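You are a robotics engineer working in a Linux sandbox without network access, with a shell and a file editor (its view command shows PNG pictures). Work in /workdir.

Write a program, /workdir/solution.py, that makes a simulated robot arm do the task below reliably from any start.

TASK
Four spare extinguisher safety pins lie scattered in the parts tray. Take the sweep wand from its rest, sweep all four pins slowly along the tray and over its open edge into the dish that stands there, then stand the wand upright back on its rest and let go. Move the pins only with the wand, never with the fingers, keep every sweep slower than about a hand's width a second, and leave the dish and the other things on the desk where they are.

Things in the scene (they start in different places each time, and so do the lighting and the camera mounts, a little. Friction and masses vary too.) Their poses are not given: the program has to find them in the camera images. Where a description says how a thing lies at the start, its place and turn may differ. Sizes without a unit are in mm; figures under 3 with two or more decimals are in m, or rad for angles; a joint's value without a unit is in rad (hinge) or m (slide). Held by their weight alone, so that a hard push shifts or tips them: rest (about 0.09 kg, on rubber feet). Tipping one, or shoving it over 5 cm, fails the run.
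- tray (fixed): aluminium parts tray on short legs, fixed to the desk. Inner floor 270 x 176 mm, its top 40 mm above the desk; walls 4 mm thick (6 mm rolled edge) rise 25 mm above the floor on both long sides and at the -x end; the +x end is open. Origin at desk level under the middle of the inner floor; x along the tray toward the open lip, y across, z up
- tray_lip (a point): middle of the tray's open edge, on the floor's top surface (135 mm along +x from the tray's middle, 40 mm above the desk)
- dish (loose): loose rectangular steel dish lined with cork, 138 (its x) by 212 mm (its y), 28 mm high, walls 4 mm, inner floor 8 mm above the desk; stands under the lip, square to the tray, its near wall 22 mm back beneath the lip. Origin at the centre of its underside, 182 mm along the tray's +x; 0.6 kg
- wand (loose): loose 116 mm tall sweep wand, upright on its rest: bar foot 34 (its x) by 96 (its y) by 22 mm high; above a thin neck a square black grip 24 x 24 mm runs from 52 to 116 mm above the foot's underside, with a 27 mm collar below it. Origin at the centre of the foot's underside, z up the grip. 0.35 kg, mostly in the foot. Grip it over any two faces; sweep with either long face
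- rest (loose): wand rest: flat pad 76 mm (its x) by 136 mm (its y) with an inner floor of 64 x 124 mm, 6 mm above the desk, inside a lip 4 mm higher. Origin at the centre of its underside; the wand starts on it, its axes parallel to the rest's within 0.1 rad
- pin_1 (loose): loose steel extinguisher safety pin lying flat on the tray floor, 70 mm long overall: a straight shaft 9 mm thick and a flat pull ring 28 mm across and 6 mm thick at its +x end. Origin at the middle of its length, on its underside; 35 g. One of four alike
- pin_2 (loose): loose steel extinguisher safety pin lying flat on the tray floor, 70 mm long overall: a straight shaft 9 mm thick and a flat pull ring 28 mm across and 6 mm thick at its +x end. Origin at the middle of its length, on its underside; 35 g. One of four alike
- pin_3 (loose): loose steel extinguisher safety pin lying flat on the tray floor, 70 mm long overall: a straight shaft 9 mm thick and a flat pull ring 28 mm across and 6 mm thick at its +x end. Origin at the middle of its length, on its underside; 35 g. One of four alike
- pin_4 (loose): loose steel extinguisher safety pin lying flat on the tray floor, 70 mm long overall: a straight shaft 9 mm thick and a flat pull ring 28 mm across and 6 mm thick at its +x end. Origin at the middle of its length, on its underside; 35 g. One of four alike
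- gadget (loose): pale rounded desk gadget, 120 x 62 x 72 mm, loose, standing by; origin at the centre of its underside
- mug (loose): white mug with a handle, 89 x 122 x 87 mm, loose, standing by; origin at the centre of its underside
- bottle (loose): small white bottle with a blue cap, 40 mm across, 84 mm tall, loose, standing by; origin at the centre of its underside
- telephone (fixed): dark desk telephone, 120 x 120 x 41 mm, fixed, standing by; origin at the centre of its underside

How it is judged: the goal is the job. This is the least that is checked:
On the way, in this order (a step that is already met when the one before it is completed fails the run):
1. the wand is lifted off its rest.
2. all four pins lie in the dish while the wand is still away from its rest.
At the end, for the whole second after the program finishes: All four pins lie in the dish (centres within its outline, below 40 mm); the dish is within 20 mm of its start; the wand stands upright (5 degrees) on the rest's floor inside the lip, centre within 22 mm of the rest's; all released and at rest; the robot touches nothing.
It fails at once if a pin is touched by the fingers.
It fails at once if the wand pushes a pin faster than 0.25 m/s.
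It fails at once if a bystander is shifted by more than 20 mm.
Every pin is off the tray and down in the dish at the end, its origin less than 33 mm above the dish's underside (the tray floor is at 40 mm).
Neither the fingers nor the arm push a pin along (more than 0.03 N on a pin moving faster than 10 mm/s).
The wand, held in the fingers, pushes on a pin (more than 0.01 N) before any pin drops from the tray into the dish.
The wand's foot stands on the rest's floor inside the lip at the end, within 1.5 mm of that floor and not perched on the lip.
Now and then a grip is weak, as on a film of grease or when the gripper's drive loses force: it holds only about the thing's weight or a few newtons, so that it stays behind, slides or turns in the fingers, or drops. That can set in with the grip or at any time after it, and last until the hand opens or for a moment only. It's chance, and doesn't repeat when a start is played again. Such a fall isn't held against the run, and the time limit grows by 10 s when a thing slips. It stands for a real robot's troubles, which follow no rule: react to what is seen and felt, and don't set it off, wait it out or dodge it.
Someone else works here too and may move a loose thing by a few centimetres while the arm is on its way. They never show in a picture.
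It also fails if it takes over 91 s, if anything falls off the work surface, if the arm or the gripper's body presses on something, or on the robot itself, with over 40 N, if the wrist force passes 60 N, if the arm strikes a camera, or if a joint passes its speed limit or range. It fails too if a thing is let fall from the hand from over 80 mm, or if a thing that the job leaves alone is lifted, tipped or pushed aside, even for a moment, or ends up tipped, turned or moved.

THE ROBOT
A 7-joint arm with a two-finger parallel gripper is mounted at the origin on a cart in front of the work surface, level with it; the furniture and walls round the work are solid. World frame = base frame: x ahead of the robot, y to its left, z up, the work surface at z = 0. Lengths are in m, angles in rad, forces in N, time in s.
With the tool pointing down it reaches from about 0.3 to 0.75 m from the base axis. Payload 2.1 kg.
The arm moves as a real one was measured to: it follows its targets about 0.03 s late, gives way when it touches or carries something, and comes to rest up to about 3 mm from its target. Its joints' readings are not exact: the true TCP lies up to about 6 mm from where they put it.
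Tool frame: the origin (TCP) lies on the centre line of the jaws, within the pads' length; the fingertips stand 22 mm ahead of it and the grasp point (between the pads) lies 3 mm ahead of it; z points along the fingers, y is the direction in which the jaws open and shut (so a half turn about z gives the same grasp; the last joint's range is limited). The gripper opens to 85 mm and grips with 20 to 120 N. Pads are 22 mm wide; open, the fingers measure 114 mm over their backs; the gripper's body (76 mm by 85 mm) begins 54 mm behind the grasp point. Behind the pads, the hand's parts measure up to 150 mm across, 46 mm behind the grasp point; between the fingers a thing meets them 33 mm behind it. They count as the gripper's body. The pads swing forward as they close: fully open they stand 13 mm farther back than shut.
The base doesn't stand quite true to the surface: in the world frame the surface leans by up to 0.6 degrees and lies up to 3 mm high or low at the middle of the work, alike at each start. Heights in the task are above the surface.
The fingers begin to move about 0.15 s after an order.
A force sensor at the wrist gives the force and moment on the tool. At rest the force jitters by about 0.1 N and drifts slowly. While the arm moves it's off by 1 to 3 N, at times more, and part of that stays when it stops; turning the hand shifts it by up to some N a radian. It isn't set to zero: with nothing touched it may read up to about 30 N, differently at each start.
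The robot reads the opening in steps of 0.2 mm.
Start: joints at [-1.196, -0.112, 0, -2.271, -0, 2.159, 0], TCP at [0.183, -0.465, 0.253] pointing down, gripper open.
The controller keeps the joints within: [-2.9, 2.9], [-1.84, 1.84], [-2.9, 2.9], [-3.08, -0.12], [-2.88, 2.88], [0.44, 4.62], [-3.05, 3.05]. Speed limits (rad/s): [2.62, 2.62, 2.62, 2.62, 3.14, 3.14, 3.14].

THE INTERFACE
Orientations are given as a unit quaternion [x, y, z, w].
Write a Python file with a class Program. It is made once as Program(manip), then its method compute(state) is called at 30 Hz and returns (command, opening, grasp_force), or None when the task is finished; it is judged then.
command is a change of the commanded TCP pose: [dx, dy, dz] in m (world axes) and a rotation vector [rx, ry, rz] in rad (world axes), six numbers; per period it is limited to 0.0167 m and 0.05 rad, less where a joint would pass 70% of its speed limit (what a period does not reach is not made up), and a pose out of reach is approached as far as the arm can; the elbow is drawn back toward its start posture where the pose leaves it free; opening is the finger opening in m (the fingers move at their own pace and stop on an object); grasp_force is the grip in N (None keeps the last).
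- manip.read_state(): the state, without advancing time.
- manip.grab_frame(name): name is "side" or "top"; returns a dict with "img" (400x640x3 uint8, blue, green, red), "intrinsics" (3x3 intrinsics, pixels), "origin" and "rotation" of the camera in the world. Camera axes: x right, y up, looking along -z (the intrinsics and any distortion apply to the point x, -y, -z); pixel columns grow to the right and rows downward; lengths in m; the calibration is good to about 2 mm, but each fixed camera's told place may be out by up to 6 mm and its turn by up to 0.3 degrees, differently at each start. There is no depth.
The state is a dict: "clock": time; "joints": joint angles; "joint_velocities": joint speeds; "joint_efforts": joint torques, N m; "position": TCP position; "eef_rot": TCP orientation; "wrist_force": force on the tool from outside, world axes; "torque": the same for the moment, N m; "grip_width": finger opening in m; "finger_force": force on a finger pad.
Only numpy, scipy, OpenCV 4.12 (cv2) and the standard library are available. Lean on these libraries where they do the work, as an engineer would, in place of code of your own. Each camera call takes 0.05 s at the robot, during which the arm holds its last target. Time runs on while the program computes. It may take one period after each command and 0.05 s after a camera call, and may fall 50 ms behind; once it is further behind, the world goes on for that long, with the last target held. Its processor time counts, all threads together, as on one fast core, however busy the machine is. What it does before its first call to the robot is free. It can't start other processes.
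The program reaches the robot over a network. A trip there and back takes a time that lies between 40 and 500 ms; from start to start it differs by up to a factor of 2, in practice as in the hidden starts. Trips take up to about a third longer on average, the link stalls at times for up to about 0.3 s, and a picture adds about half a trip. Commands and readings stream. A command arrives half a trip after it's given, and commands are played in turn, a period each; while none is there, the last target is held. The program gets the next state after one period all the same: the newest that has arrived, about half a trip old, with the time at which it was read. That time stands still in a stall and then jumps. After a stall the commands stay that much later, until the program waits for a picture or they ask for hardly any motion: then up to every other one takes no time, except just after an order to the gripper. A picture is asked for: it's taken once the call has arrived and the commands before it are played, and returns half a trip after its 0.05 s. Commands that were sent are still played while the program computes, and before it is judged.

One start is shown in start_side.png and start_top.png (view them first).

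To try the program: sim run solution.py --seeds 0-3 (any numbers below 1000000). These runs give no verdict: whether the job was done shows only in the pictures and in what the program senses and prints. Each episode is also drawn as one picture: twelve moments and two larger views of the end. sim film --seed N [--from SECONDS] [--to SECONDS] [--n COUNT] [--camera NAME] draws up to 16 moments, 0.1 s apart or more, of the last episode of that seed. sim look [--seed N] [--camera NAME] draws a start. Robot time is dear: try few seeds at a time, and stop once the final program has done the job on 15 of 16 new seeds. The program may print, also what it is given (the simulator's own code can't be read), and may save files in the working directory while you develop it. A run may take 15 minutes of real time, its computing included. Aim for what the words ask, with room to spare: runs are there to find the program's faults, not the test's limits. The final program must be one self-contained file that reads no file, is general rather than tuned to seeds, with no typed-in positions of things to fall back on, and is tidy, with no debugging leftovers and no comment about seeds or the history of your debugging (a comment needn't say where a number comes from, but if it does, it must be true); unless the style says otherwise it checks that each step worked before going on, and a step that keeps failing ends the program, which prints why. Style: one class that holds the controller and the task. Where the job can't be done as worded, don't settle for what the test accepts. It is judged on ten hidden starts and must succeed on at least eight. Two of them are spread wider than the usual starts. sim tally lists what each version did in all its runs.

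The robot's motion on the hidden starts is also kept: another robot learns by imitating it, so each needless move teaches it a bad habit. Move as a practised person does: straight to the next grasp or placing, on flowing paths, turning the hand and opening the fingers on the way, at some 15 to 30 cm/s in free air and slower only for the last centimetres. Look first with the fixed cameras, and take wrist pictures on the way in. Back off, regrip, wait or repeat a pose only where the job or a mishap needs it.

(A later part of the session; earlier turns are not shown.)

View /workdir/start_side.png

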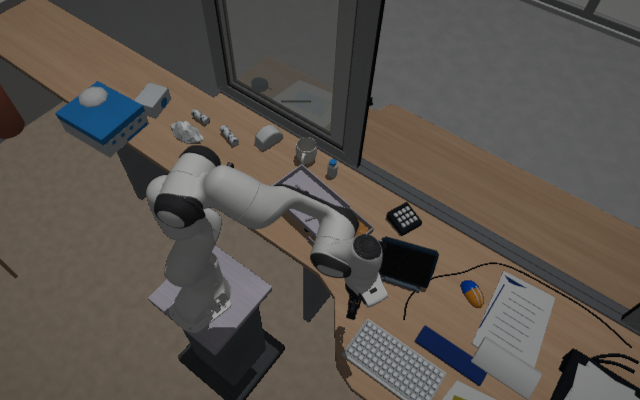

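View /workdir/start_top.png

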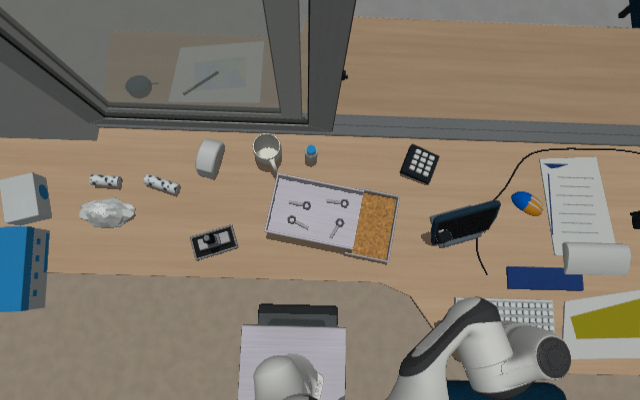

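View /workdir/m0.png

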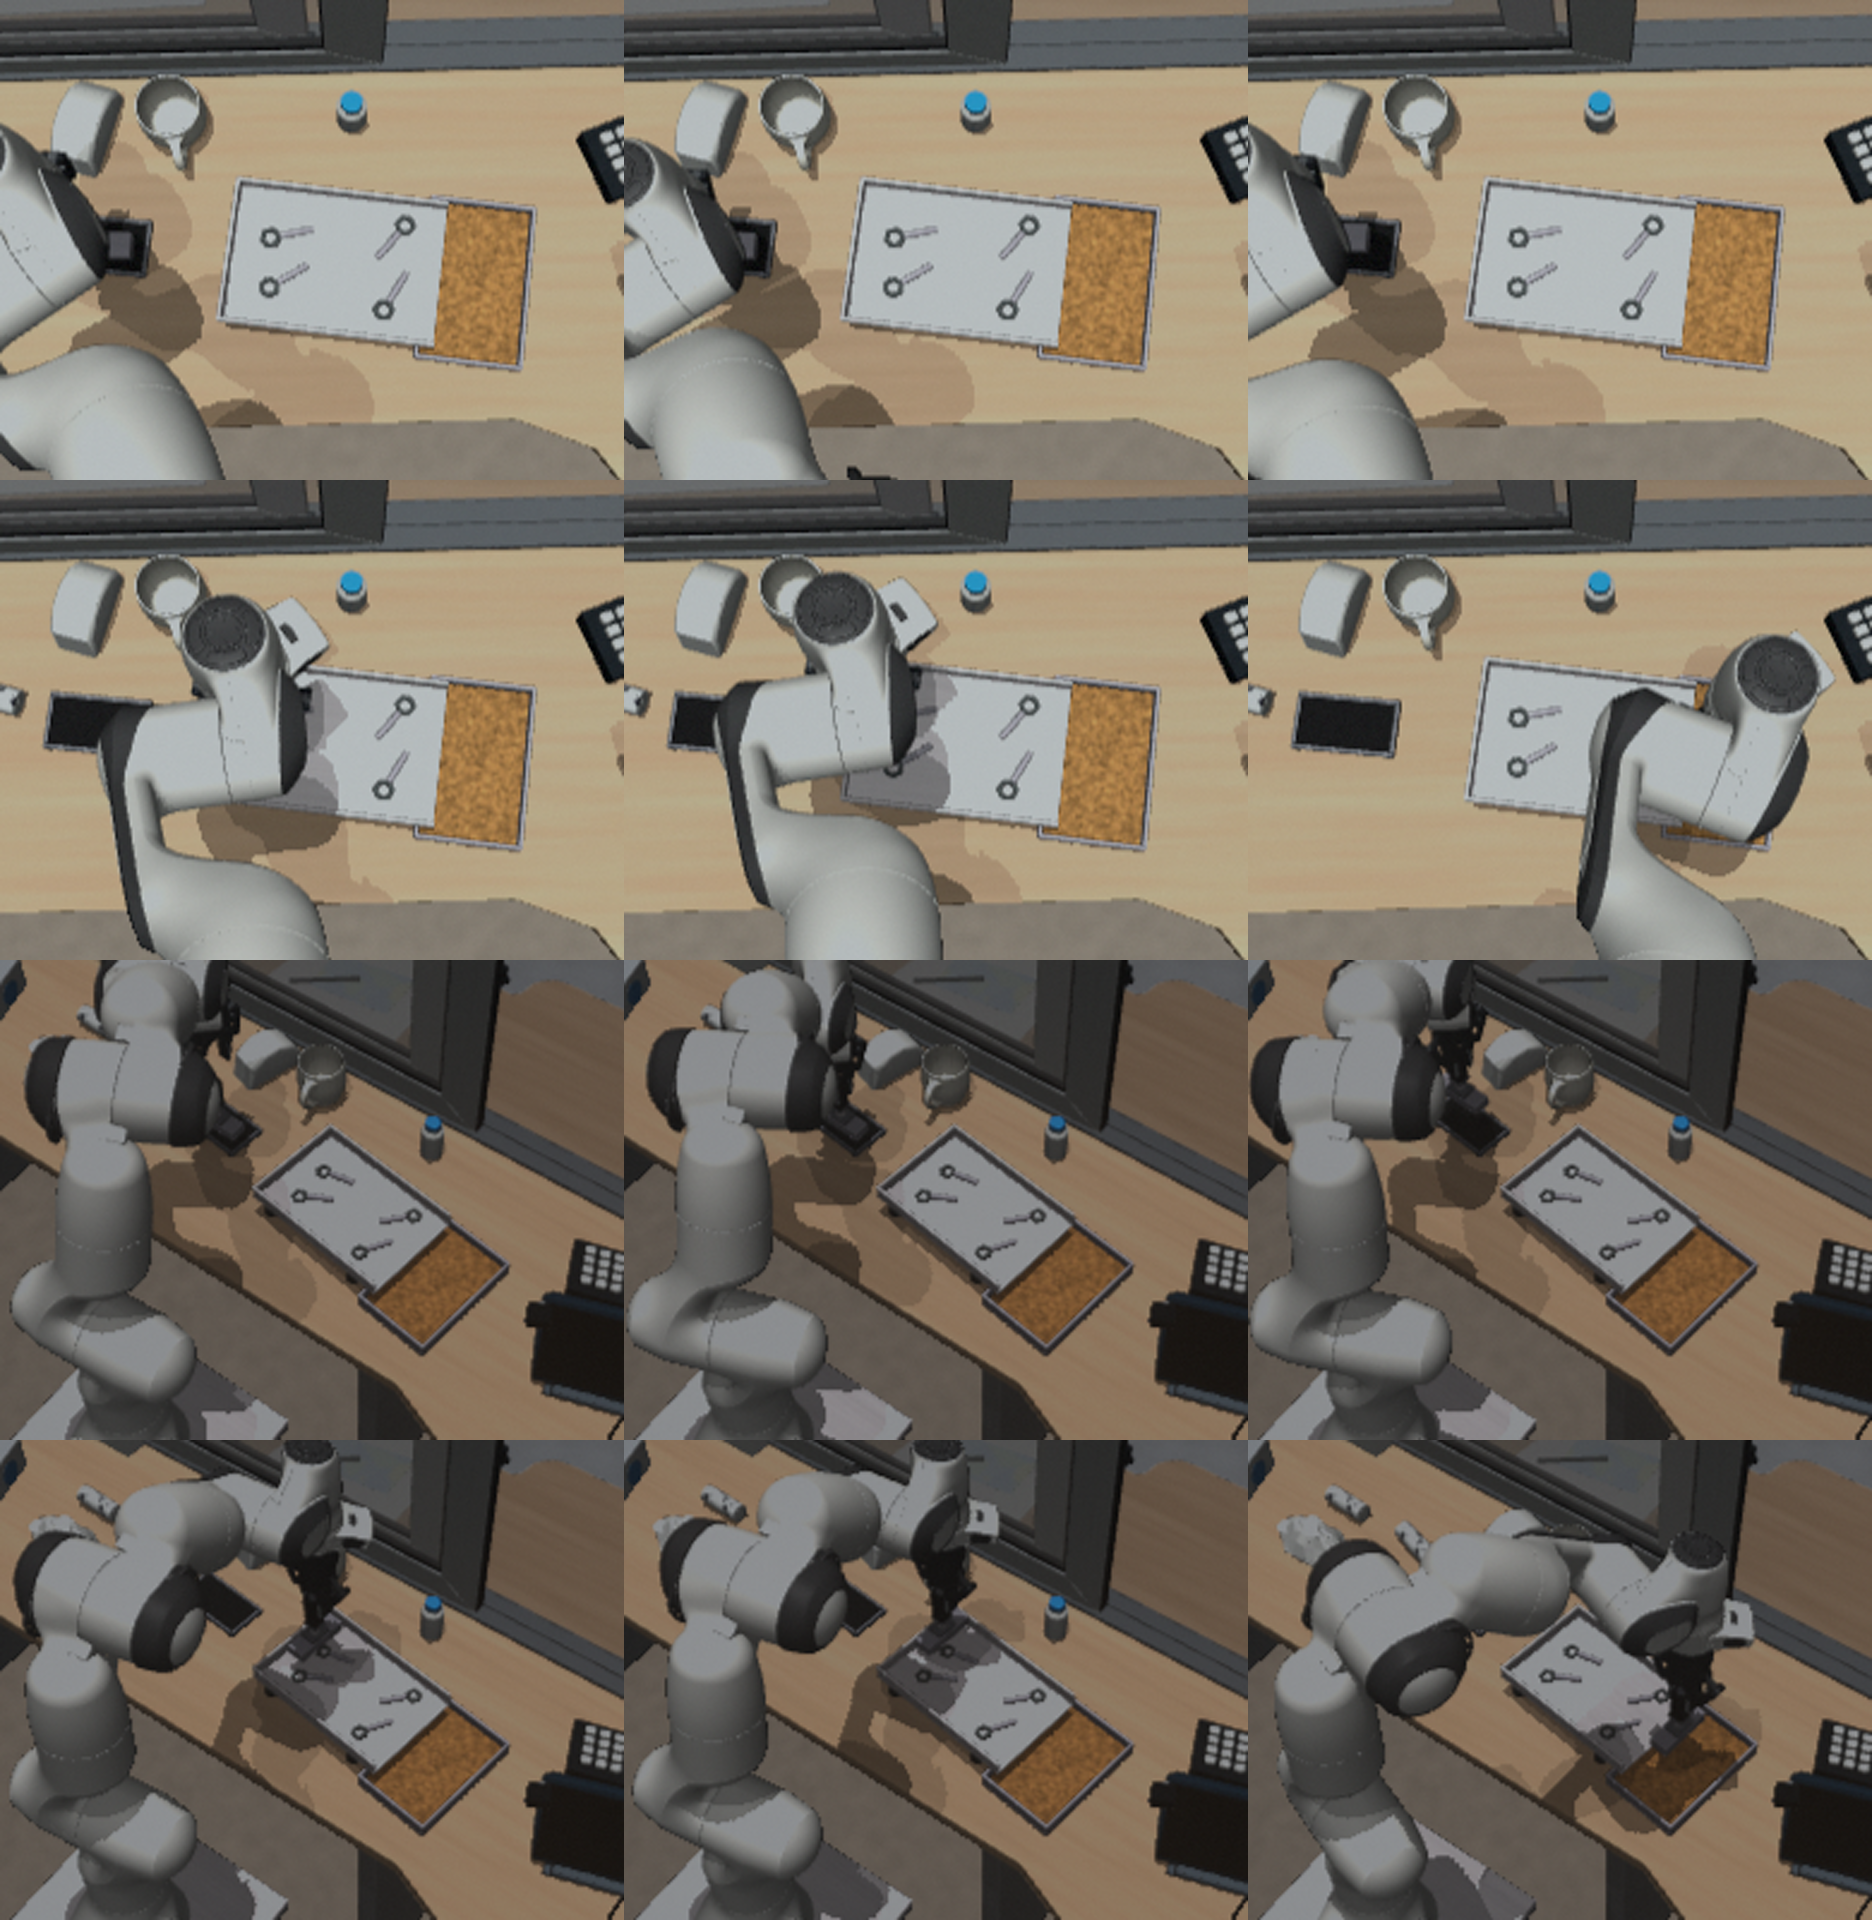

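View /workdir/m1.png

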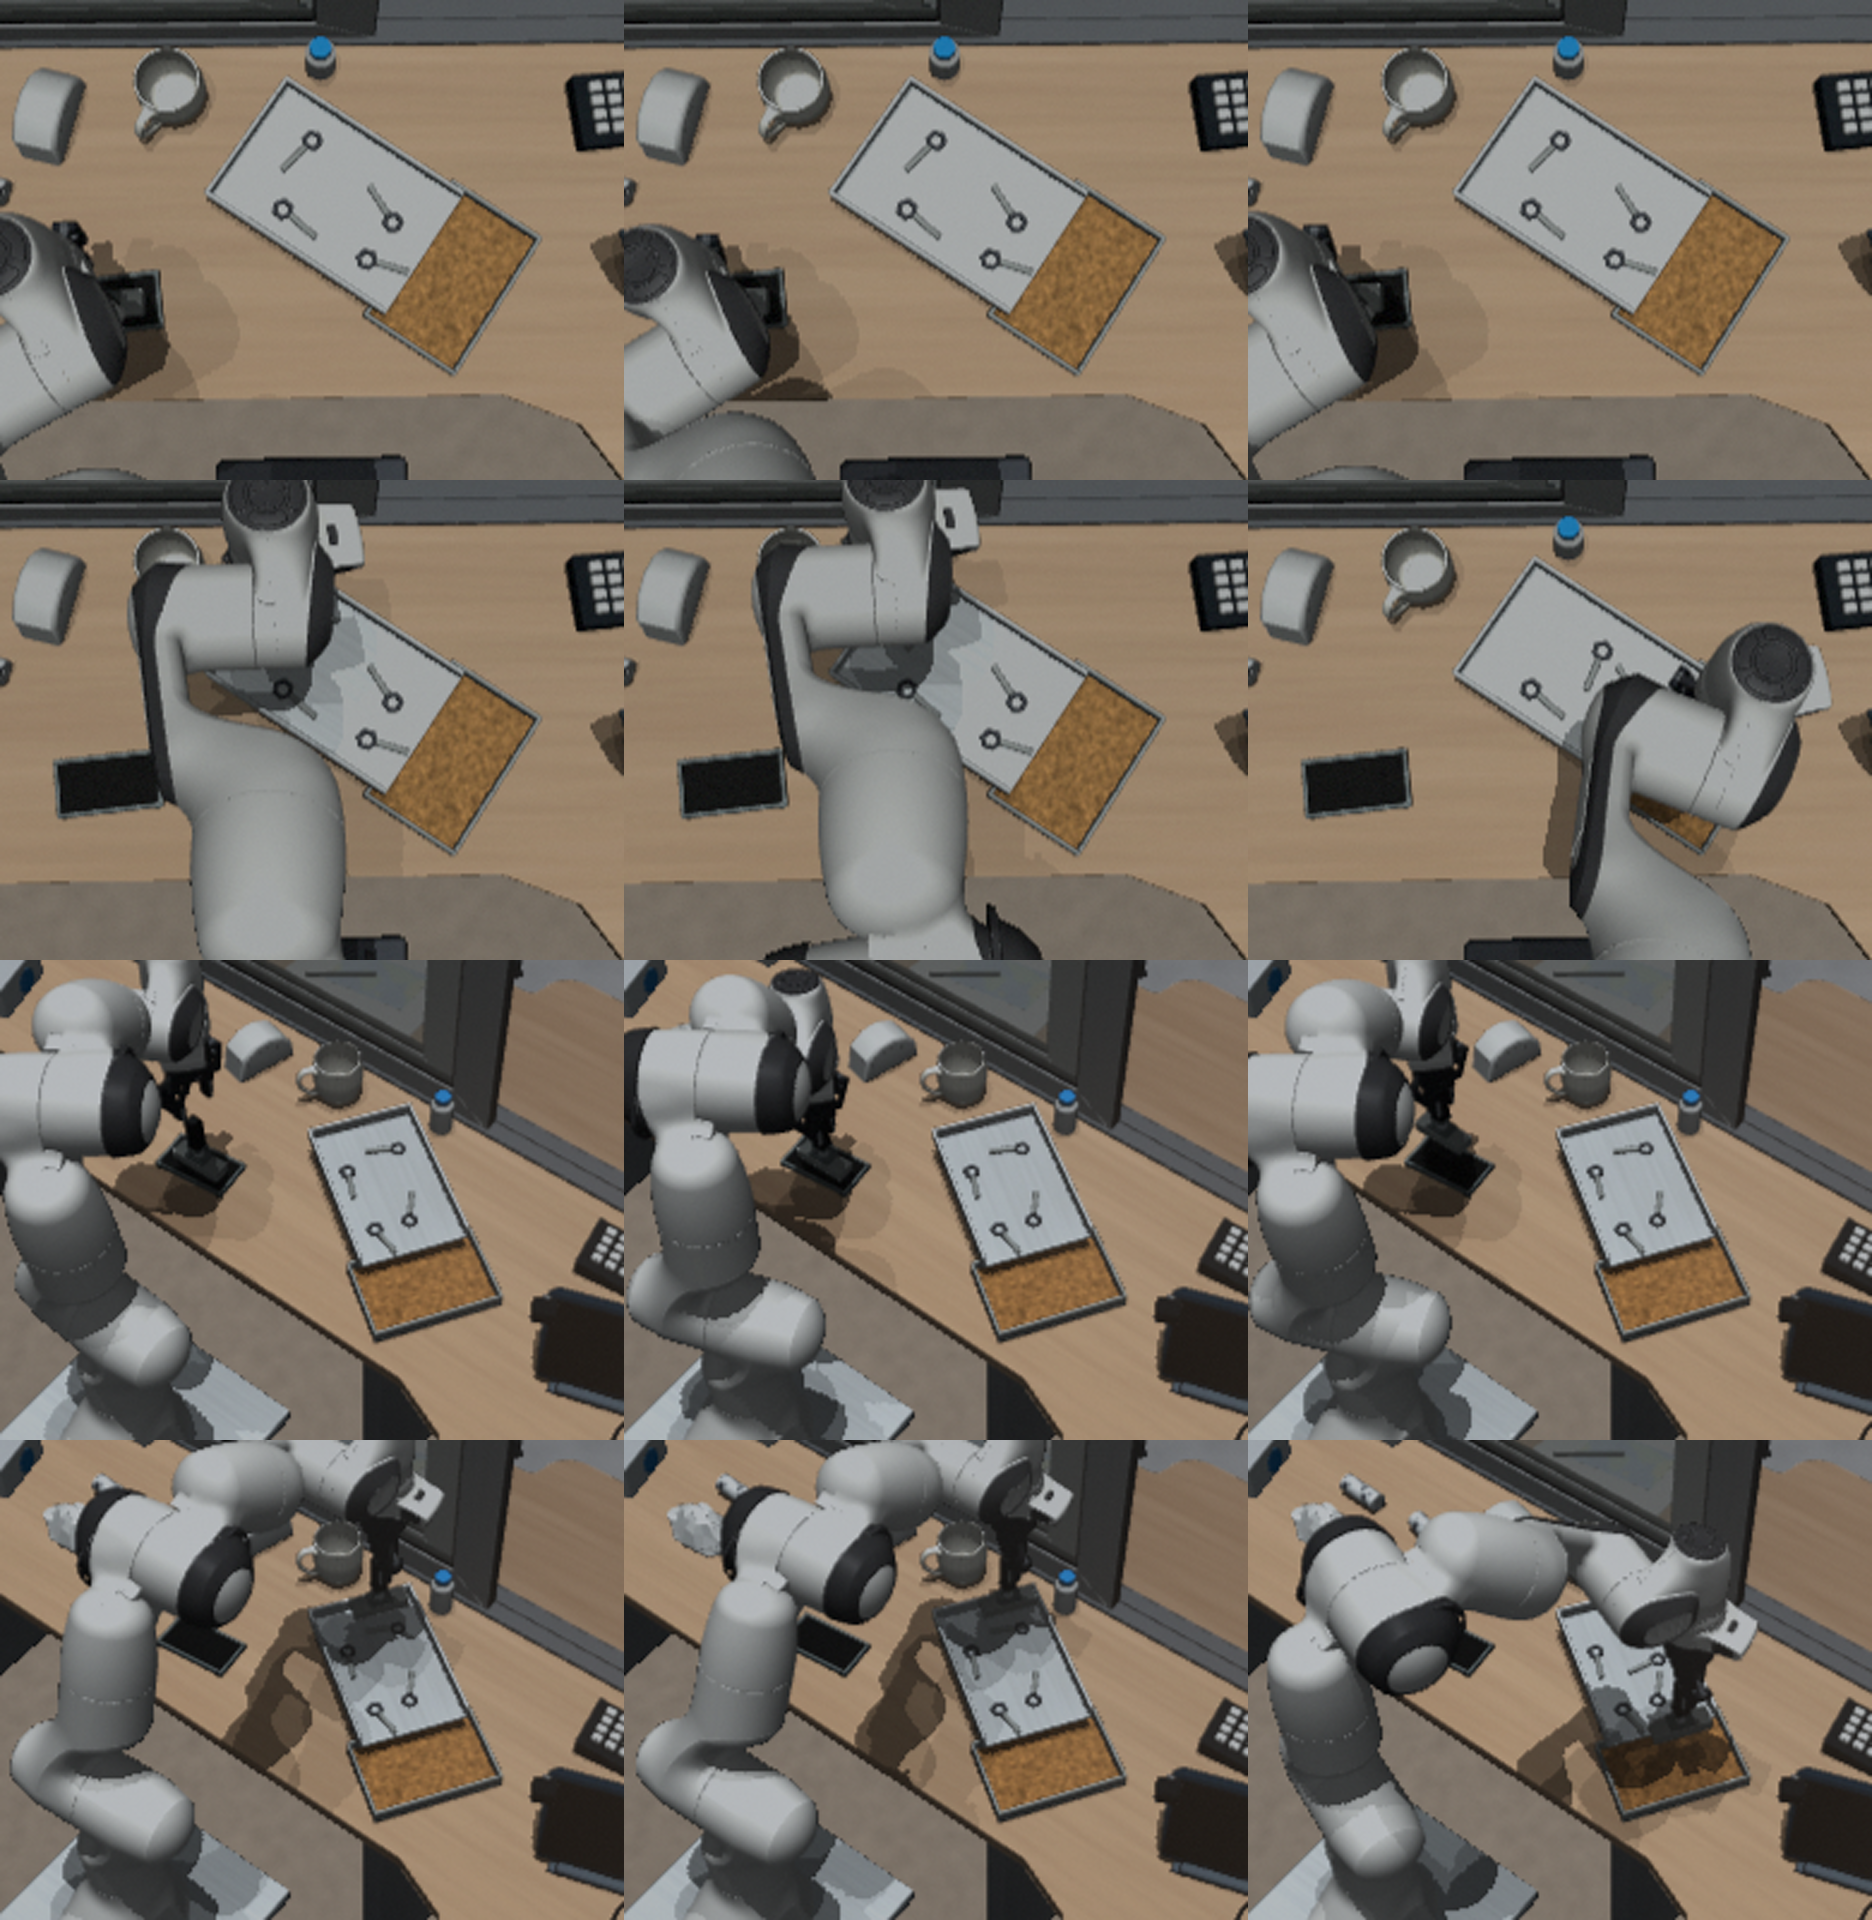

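```bash
cd /workdir; cat > plan.py <<'E'
import numpy as np
TRAY_X, TRAY_Y = 0.135, 0.088
FOOT_X, FOOT_Y = 0.017, 0.048
RING_AT, RING_R, TIP_AT, SHAFT_R = 0.021, 0.014, -0.0305, 0.0045
PIN_GYRATION = 0.023
WALL_GAP = 0.0025
STROKE_END = 0.128
CURVE_STEPS, LANE_STEPS = 34, 26
class Planner:
    def __init__(self): self.rng=np.random.default_rng(0)
    @staticmethod
    def inside_walls(poses, gap):
        """Foot poses (x, y, yaw in the tray) shifted so as to keep `gap` from the walls."""
        c, s = abs(np.cos(poses[..., 2])), abs(np.sin(poses[..., 2]))
        side = TRAY_Y - gap - FOOT_X * s - FOOT_Y * c
        x = np.maximum(poses[..., 0], gap - TRAY_X + FOOT_X * c + FOOT_Y * s)
        return np.stack([x, np.clip(poses[..., 1], -side, side), poses[..., 2]], -1)

    def stroke_paths(self, genes):
        """Foot paths: a cubic curve from the landing into a lane, then the lane to the lip.

        A gene is the landing (x, y, yaw), the curve's first handle (x, y, yaw), the curve's
        length along the tray and the lane's y.
        """
        start = self.inside_walls(genes[:, :3], WALL_GAP)
        lane = np.c_[np.minimum(start[:, 0] + np.maximum(genes[:, 6], 0.03), 0.11),
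                     genes[:, 7], np.zeros(len(genes))]
        lane = self.inside_walls(lane, WALL_GAP)
        lead_in = lane - (lane - start) * [0.35, 0, 0]
        t = np.linspace(0, 1, CURVE_STEPS)[:, None, None]
        curve = ((1 - t) ** 3 * start + 3 * t * (1 - t) ** 2 * (start + genes[:, 3:6])
                 + 3 * t * t * (1 - t) * lead_in + t ** 3 * lane)
        t = np.linspace(0, 1, LANE_STEPS + 1)[1:, None, None]
        straight = lane + t * (STROKE_END - lane[:, :1]) * [1, 0, 0]
        return self.inside_walls(np.concatenate([curve, straight]), WALL_GAP)

    @staticmethod
    def nearest_contact(foot, pins):
        """Gap, normal and lever arm (in the foot's axes) where each pin is nearest to the foot."""
        c, s = np.cos(foot[2]), np.sin(foot[2])
        dx, dy = pins[0] - foot[0], pins[1] - foot[1]
        x, y = c * dx + s * dy, c * dy - s * dx
        ux, uy = np.cos(pins[2] - foot[2]), np.sin(pins[2] - foot[2])
        mid, a, b = -x * ux - y * uy, np.copysign(FOOT_X, x) * ux, FOOT_Y * uy
        along = np.stack([0 * x + RING_AT, 0 * x + TIP_AT, mid + a + b, mid + a - b,
                          mid - a + np.sign(y) * b]).clip(TIP_AT, RING_AT)
        qx, qy = abs(x + along * ux) - FOOT_X, abs(y + along * uy) - FOOT_Y
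        gap = (np.sqrt(np.maximum(qx, 0) ** 2 + np.maximum(qy, 0) ** 2)
               + np.minimum(np.maximum(qx, qy), 0) - SHAFT_R)
        gap[0] -= RING_R - SHAFT_R
        k = gap.argmin(0)
        pick = k, np.arange(len(k))
        along, qx, qy = along[pick], qx[pick], qy[pick]
        nx = np.maximum(qx, 0) + 1e-7 * (qx > qy).astype(x.dtype)
        ny = np.maximum(qy, 0) + 1e-7 * (qx <= qy).astype(x.dtype)
        norm = np.sqrt(nx * nx + ny * ny)
        nx, ny = np.copysign(nx / norm, x + along * ux), np.copysign(ny / norm, y + along * uy)
        radius = np.where(k == 0, RING_R, SHAFT_R).astype(x.dtype)
        rx, ry = along * ux - radius * nx, along * uy - radius * ny
        return gap[pick], c * nx - s * ny, s * nx + c * ny, c * rx - s * ry, s * rx + c * ry

    def clearance(self, feet, pins):
        """Distance from each foot pose to the nearest pin."""
        gaps = self.nearest_contact(np.repeat(feet, len(pins), 0).T, np.tile(pins, (len(feet), 1)).T)[0]
        return gaps.reshape(len(feet), -1).min(1)

    def push(self, paths, pins, friction):
        """Quasi-static pushing of pins (3, n) by feet on paths (steps, 3, n), pin by pin.

        A generator, so that the arm can move meanwhile. Returns where the pins end and how
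        far each was squeezed against a wall.
        """
        pins, squeeze = pins.copy(), np.zeros(pins.shape[1], np.float32)
        for step in range(1, len(paths)):
            for sliding in (1, 0):
                if sliding:
                    i = np.flatnonzero((pins[0] < TRAY_X) & (abs(pins[0] - paths[step, 0]) < 0.085))
                foot, pin = paths[step][:, i], pins[:, i]
                gap, nx, ny, rx, ry = self.nearest_contact(foot, pin)
                hit = gap < 0
                i, foot, pin = i[hit], foot[:, hit], pin[:, hit]
                depth, nx, ny, rx, ry = -gap[hit], nx[hit], ny[hit], rx[hit], ry[hit]
                move = sliding * (foot - paths[step - 1][:, i])
                slide = (nx * (move[1] + move[2] * (pin[0] + rx - foot[0]))
                         - ny * (move[0] - move[2] * (pin[1] + ry - foot[1])))
                a, b = (rx * ny - ry * nx) / PIN_GYRATION, (rx * nx + ry * ny) / PIN_GYRATION
                normal, tangent = (1 + b * b) * depth - a * b * slide, (1 + a * a) * slide - a * b * depth
                ratio = np.clip(tangent / np.maximum(normal, 1e-9), -friction[i], friction[i])
                size = depth / np.maximum(1 + a * a + a * b * ratio, 0.5)
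                pin += size * np.stack([nx - ratio * ny, ny + ratio * nx, (a + ratio * b) / PIN_GYRATION])
                ux, uy, side = np.cos(pin[2]), np.sin(pin[2]), -np.sign(pin[1])
                for wx, wy, reach in ((1, 0, TRAY_X), (0, side, TRAY_Y)):
                    room, lean = reach + wx * pin[0] + wy * pin[1], wx * ux + wy * uy
                    ring, tip = RING_R - room - RING_AT * lean, SHAFT_R - room - TIP_AT * lean
                    depth = np.maximum(np.maximum(ring, tip), 0)
                    a = np.where(ring > tip, RING_AT, TIP_AT) * (ux * wy - uy * wx) / PIN_GYRATION
                    size = depth / (1 + a * a)
                    pin += np.stack([size * wx, size * wy, size * a / PIN_GYRATION])
                    squeeze[i] += depth * np.maximum(-(wx * nx + wy * ny) - 0.3, 0)
                pins[:, i] = pin
            yield
        return pins, squeeze

    def stroke_costs(self, genes, pins, trials):
        """Cost of each stroke, in strokes still to be made, averaged over the trials."""
        paths = self.stroke_paths(genes)
        shape = len(trials), len(genes), len(pins)
        feet = (paths.transpose(0, 2, 1)[:, :, None, :, None]
                + (trials[:, :3].T)[None, :, :, None, None]).astype(np.float32)
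        feet = np.broadcast_to(feet, feet.shape[:2] + shape).reshape(len(paths), 3, -1)
        start = np.broadcast_to(pins.T[:, None, None], (3,) + shape).reshape(3, -1)
        friction = np.repeat(trials[:, 3], shape[1] * shape[2]).astype(np.float32)
        end, squeeze = yield from self.push(feet, start.astype(np.float32), friction)
        x, y, yaw = end.reshape((3,) + shape)
        left = x < TRAY_X
        span = np.where(left, y, -1).max(2) - np.where(left, y, 1).min(2)
        lanes = left.any(2) + np.clip((span - 0.055) / 0.03, 0, 1)
        behind = TRAY_X + x + np.minimum(RING_AT * np.cos(yaw) - RING_R, TIP_AT * np.cos(yaw) - SHAFT_R)
        awkward = np.interp(behind, [0, 0.015, 0.045, 0.06], [2.5, 1.3, 0.15, 0]) + 0.3 * (x > 0.12)
        lane = paths[-1, :, 1:2]
        open_side = TRAY_Y - FOOT_Y - np.sign(y - lane) * lane > 0.01
        spill = 0.5 * np.clip((abs(y - lane) - 0.025) / 0.025, 0, 1) * open_side
        per_pin = (np.where(left, 0.2 + awkward, spill)
                   + np.minimum(squeeze.reshape(shape) / 0.004, 4))
        outcome = lanes + per_pin.sum(2)
        travel = abs(np.diff(paths, axis=0))
        effort = (travel[..., 0] + 1.5 * travel[..., 1] + 0.15 * travel[..., 2]).sum(0)
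        tight = np.interp(self.clearance(paths[0], pins), [-0.02, 0, 0.003, 0.006, 0.014], [30, 10, 1.5, 0.3, 0])
        return outcome.mean(0) + effort + tight, end.reshape((3,) + shape)[:, 0].transpose(1, 2, 0)

    def random_strokes(self, pins, count):
        """Strokes that land clear of all pins, facing one of them; a third are straight."""
        rng, n = self.rng, 12 * count
        straight = rng.random(n) < 0.3
        yaw = np.where(straight, 0, rng.uniform(-1.6, 1.6, n))
        weight = np.exp(-pins[:, 0] / 0.05)
        aim = pins[rng.choice(len(pins), n, p=weight / weight.sum())]
        back, across = rng.uniform(0.03, 0.08, n), rng.uniform(-0.06, 0.06, n)
        start = self.inside_walls(np.c_[aim[:, 0] - back * np.cos(yaw) - across * np.sin(yaw),
                                        aim[:, 1] - back * np.sin(yaw) + across * np.cos(yaw), yaw], WALL_GAP)
        heading, reach = yaw * rng.uniform(0.3, 1.4, n), rng.uniform(0.02, 0.12, n)
        reach[straight] = 0.02
        lane = np.where(straight, start[:, 1], aim[:, 1] + rng.normal(0, 0.03, n))
        genes = np.c_[start, reach * np.cos(heading), reach * np.sin(heading),
                      yaw * rng.uniform(-0.9, 0.4, n), rng.uniform(0.05, 0.16, n), lane]
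        return genes[np.argsort(self.clearance(start, pins) < 0.004, kind="stable")[:count]]

    def plan_stroke(self, pins, rounds):
        trials = np.array([[0, 0, 0, 0.35], [0.002, 0.003, 0.02, 0.15], [0.002, -0.003, -0.02, 0.6]])
        spread = np.array([0.006, 0.008, 0.15, 0.015, 0.015, 0.2, 0.02, 0.012])
        genes = self.random_strokes(pins, 600)
        cost, _ = yield from self.stroke_costs(genes, pins, trials[:1])
        for k in range(rounds):
            best = genes[np.argsort(cost)[:max(8, 60 >> k)]]
            young = best[self.rng.integers(len(best), size=160)]
            young = young + (self.rng.normal(size=young.shape) * spread * self.rng.uniform(0.2, 1.3, (160, 1))
                             * (self.rng.random(young.shape) < 0.5))
            genes = np.r_[best, young]
            cost, ends = yield from self.stroke_costs(genes, pins, trials)
        k = cost.argmin()
        return self.stroke_paths(genes[k:k + 1])[:, 0], ends[k], cost[k]
E
cat > tp.py <<'E'
from plan import *
import time,cv2,sys
def run(g):
    try:
        while 1: next(g)
    except StopIteration as e: return e.value
p=np.load('pins.npy');u=np.stack([np.cos(p[...,2]),np.sin(p[...,2])],-1)
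P=np.concatenate([p[...,:2]+.021*u,p[...,2:]+np.pi],-1)
pl=Planner();rng=np.random.default_rng(1);res=[];ims=[]
def draw(pins,path,end):
    im=np.full((300,200,3),255,'u1');px=lambda x,y:(int(100+y*1e3),int(145+x*1e3))
    cv2.rectangle(im,px(-.135,-.088),px(.135,.088),0)
    for k in list(range(0,34,5))+[-1]:
        x,y,a=path[k];c,s=np.cos(a),np.sin(a)
        cv2.polylines(im,[np.array([px(x+c*i*.017-s*j*.048,y+s*i*.017+c*j*.048) for i,j in((1,1),(1,-1),(-1,-1),(-1,1))])],True,(0,0,255) if k==0 else (200,200,200))
    for Q,col in((end,(0,200,0)),(pins,(255,0,0))):
        for x,y,a in Q:
            c,s=np.cos(a),np.sin(a);cv2.circle(im,px(x+.021*c,y+.021*s),14,col);cv2.line(im,px(x+.007*c,y+.007*s),px(x-.033*c,y-.033*s),col,5)
    return im
T=[]
for n,pins in enumerate(P):
    if n==42: continue
    sq=[];row=[];cl=[]
    for k in range(6):
        t=time.process_time();path,end,c=run(pl.plan_stroke(pins+rng.normal(size=pins.shape)*[.001,.001,.03],int(sys.argv[1])));T.append(time.process_time()-t)
        fine=np.stack([np.interp(np.arange(0,59.01,.25),np.arange(60),path[:,j]) for j in range(3)],1)+rng.normal(size=3)*[.0015,.0015,.01]
        cl.append(round(pl.clearance(fine[:1],pins)[0]*1e3))
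        e,s=run(pl.push(np.repeat(fine[:,:,None],len(pins),2),pins.T.copy(),np.full(len(pins),rng.uniform(.2,.7))))
        row.append(draw(pins,path,e.T));sq.append(round(float(s.max())*1e3));pins=e.T[e[0]<.135]
        if not len(pins):break
    res.append(k+1)
    if k>1 or max(sq)>3 or min(cl)<2: print(n,k+1,sq,cl)
    if abs(P[n][:,0].min())>.088 or k>2: ims+=row
print(np.bincount(res),np.mean(T),np.max(T))
ims=(ims+[ims[0]*0]*50)[:50]
cv2.imwrite('m.png',np.vstack([np.hstack(ims[i:i+10]) for i in range(0,50,10)]))
E
python3 tp.py 6
```

View /workdir/m.png

```text
14 2 [7, 0] [15, 16]
22 6 [0, 0, 0, 0, 0, 0] [9, 12, 16, 26, 24, 23]
27 6 [0, 0, 0, 0, 0, 0] [10, 13, 16, 14, 16, 19]
30 6 [0, 0, 0, 0, 0, 0] [19, 10, 16, 15, 15, 15]
36 4 [0, 0, 0, 0] [11, 14, 11, 19]
47 5 [0, 0, 0, 0, 0] [12, 14, 31, 17, 13]
61 3 [0, 0, 0] [13, 19, 18]
[ 0 13 52  1  1  1  3] 0.29981223881632674 0.4873241369999981
```

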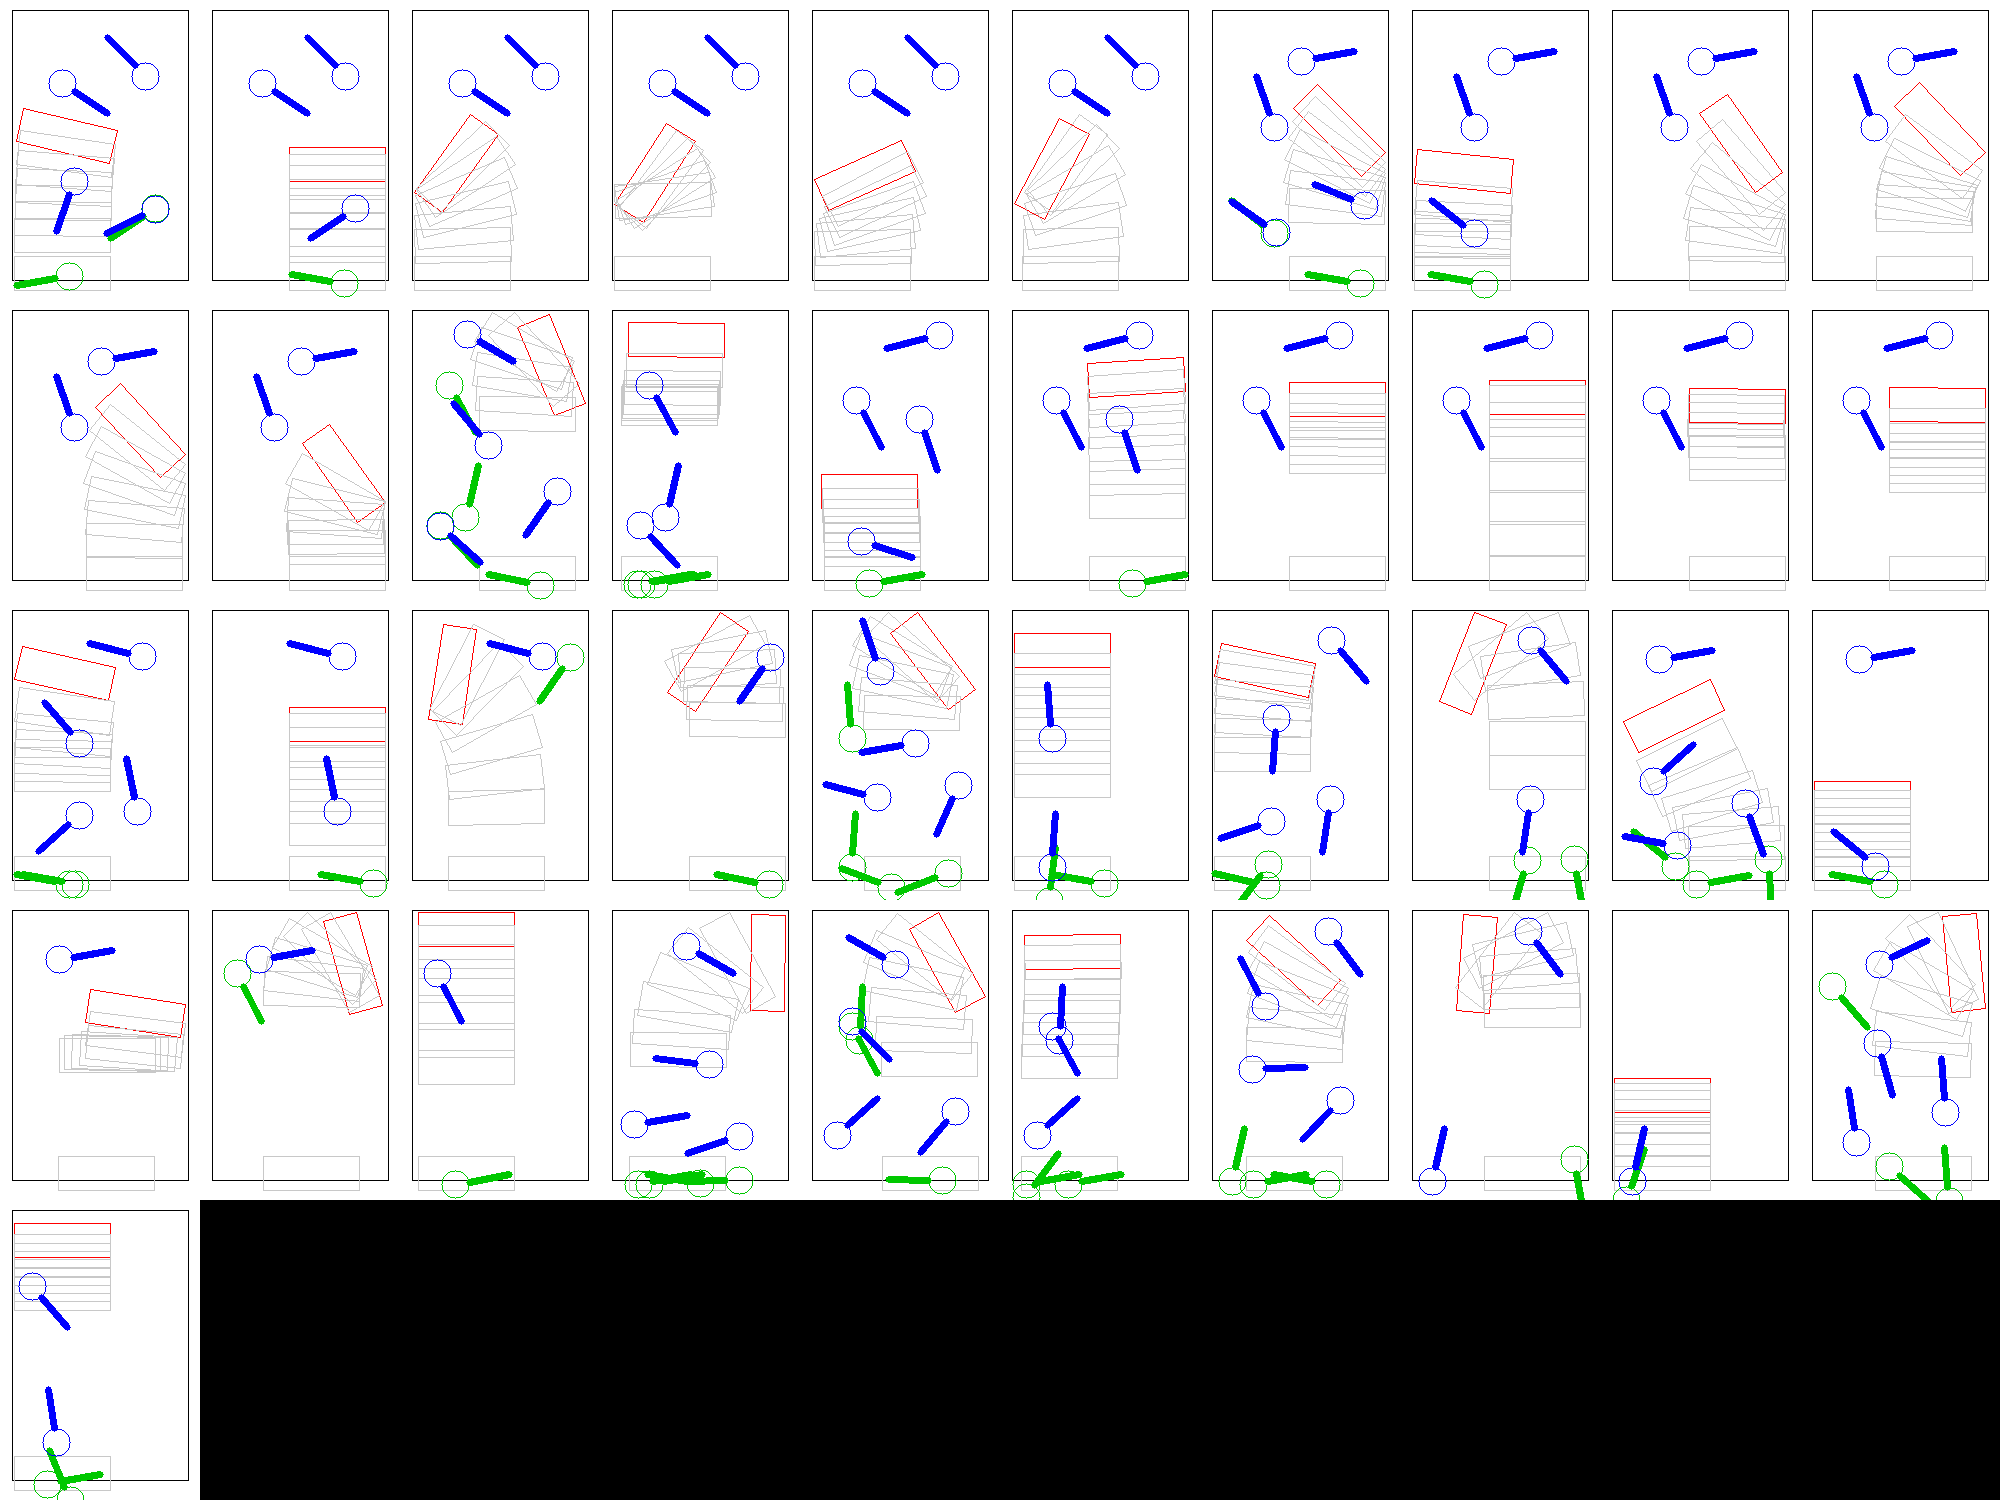

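```bash
cd /workdir; python3 - <<'E'
s=open('plan.py').read()
s=s.replace("np.where(left, 0.2 + awkward, spill)","np.where(left, 0.6 + awkward, spill)")
s=s.replace("outcome = lanes + per_pin.sum(2)","idle = np.interp((x - pins[:, 0]).sum(2), [0, 0.02], [4, 0])\n        outcome = lanes + idle + per_pin.sum(2)")
s=s.replace("yaw * rng.uniform(0.3, 1.4, n)","yaw * rng.uniform(0, 1.4, n)")
s=s.replace("self.random_strokes(pins, 600)","self.random_strokes(pins, 1200)")
s=s.replace("""        return genes[np.argsort(self.clearance(start, pins) < 0.004, kind="stable")[:count]]""","""        room = self.clearance(start, pins)
        return genes[np.argsort(abs(room - room.clip(0.004, 0.025)), kind="stable")[:count]]""")
s=s.replace("np.exp(-pins[:, 0] / 0.05)","np.exp(-pins[:, 0] / 0.07)")
open('plan.py','w').write(s)
s=open('tp.py').read()
s=s.replace("T=[]\n","""T=[]
def synth():
    out=[]
    while len(out)<4:
        q=np.array([rng.uniform(-.115,.11) if out else rng.uniform(-.115,-.075),rng.uniform(-.065,.065),rng.uniform(0,6.28)])
        pts=lambda q:q[:2]+np.linspace(-.0305,.021,8)[:,None]*[np.cos(q[2]),np.sin(q[2])]
        r=np.r_[[.0045]*7,.014];a=pts(q)
        if (a[:,0]-r).min()<-.129 or (abs(a[:,1])+r).max()>.085: continue
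        if all((np.linalg.norm(a[:,None]-pts(o),axis=2)-r-r[:,None]).min()>.02 for o in out): out.append(q)
    return np.array(out)
if len(sys.argv)>2: P=np.array([synth() for _ in range(80)])
""").replace("if abs(P[n][:,0].min())>.088 or k>2","if k>1")
open('tp.py','w').write(s)
E
python3 tp.py 6;python3 tp.py 6 h
```

View /workdir/m.png

```text
22 4 [0, 0, 0, 0] [11, 27, 2, 16]
27 4 [0, 0, 0, 0] [10, 14, 5, 10]
30 3 [0, 0, 0] [11, 14, 19]
36 4 [0, 0, 0, 0] [13, 16, 18, 12]
47 3 [0, 0, 0] [18, 17, 17]
[ 0 23 43  2  3] 0.3320252566692915 0.5022565840000013
1 3 [0, 0, 0] [25, 1, 13]
2 2 [6, 0] [8, 13]
3 3 [8, 0, 0] [16, 14, 14]
5 3 [0, 0, 0] [12, 16, 9]
11 3 [10, 7, 0] [10, 19, 12]
12 2 [0, 225] [5, 17]
13 3 [0, 0, 0] [10, 10, 17]
17 4 [0, 0, 0, 0] [9, 14, 14, 13]
18 4 [0, 0, 263, 0] [12, 16, 6, 15]
20 4 [0, 0, 0, 0] [10, 15, 23, 12]
21 4 [0, 0, 0, 185] [11, 5, 13, 17]
22 5 [0, 0, 0, 0, 46] [16, 7, 11, 15, 13]
26 4 [0, 0, 0, 5] [16, 10, 12, 22]
27 2 [8, 0] [13, 15]
30 3 [0, 0, 0] [17, 16, 11]
33 3 [0, 0, 1] [13, 12, 14]
34 3 [0, 0, 0] [18, 15, 14]
37 3 [0, 2, 0] [6, 12, 11]
38 2 [23, 0] [6, 12]
39 2 [33, 0] [16, 11]
40 3 [0, 0, 0] [9, 14, 14]
47 4 [0, 0, 0, 0] [16, 12, 21, 13]
52 3 [0, 2, 0] [16, 0, 15]
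54 3 [0, 0, 0] [12, 13, 19]
55 2 [0, 35] [9, 15]
57 2 [0, 183] [6, 14]
59 5 [0, 0, 0, 0, 0] [13, 14, 24, 8, 14]
63 4 [0, 0, 0, 0] [12, 4, 10, 13]
64 5 [0, 0, 177, 51, 4] [12, 14, 14, 16, 18]
65 3 [0, 1, 25] [13, 14, 15]
67 4 [0, 0, 42, 141] [14, 13, 8, 13]
68 3 [0, 3, 0] [12, 14, 13]
69 2 [0, 6] [14, 15]
71 6 [0, 0, 1, 0, 0, 0] [9, 13, 5, 7, 19, 14]
72 3 [0, 0, 1] [9, 8, 6]
73 3 [0, 0, 57] [9, 13, 15]
75 5 [0, 0, 0, 0, 0] [17, 3, 14, 12, 13]
76 4 [0, 0, 0, 0] [15, 12, 3, 16]
77 5 [0, 0, 0, 0, 6] [12, 3, 5, 15, 18]
78 3 [0, 0, 0] [11, 11, 16]
79 2 [0, 88] [12, 14]
[ 0  8 39 17  9  5  1] 0.3107694680686276 0.5706974369999998
```

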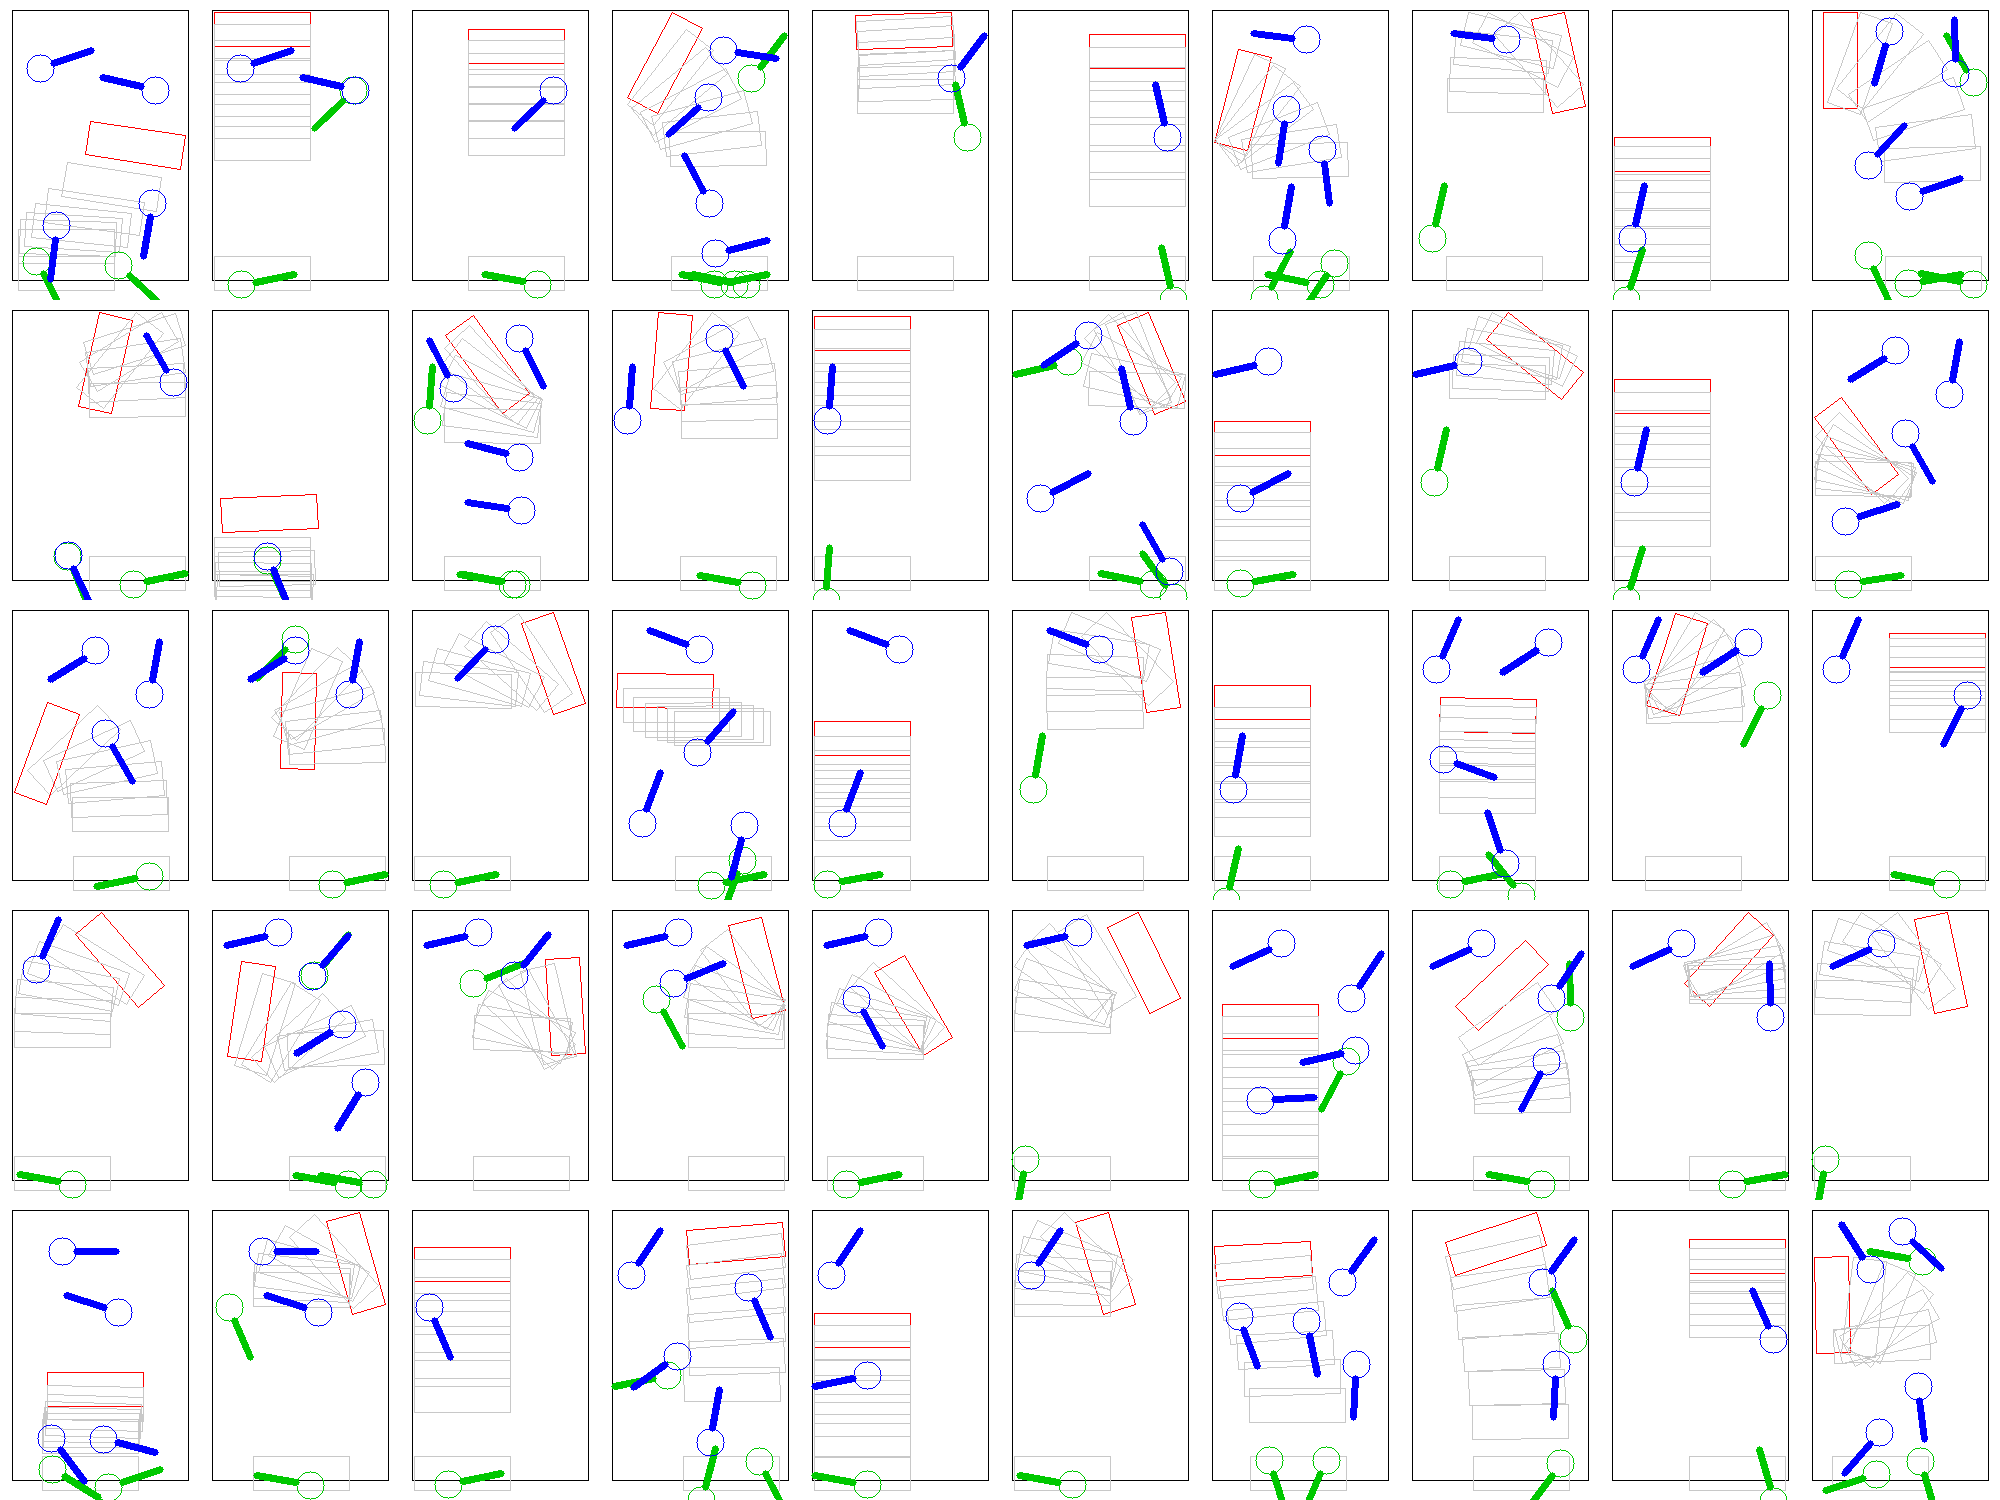

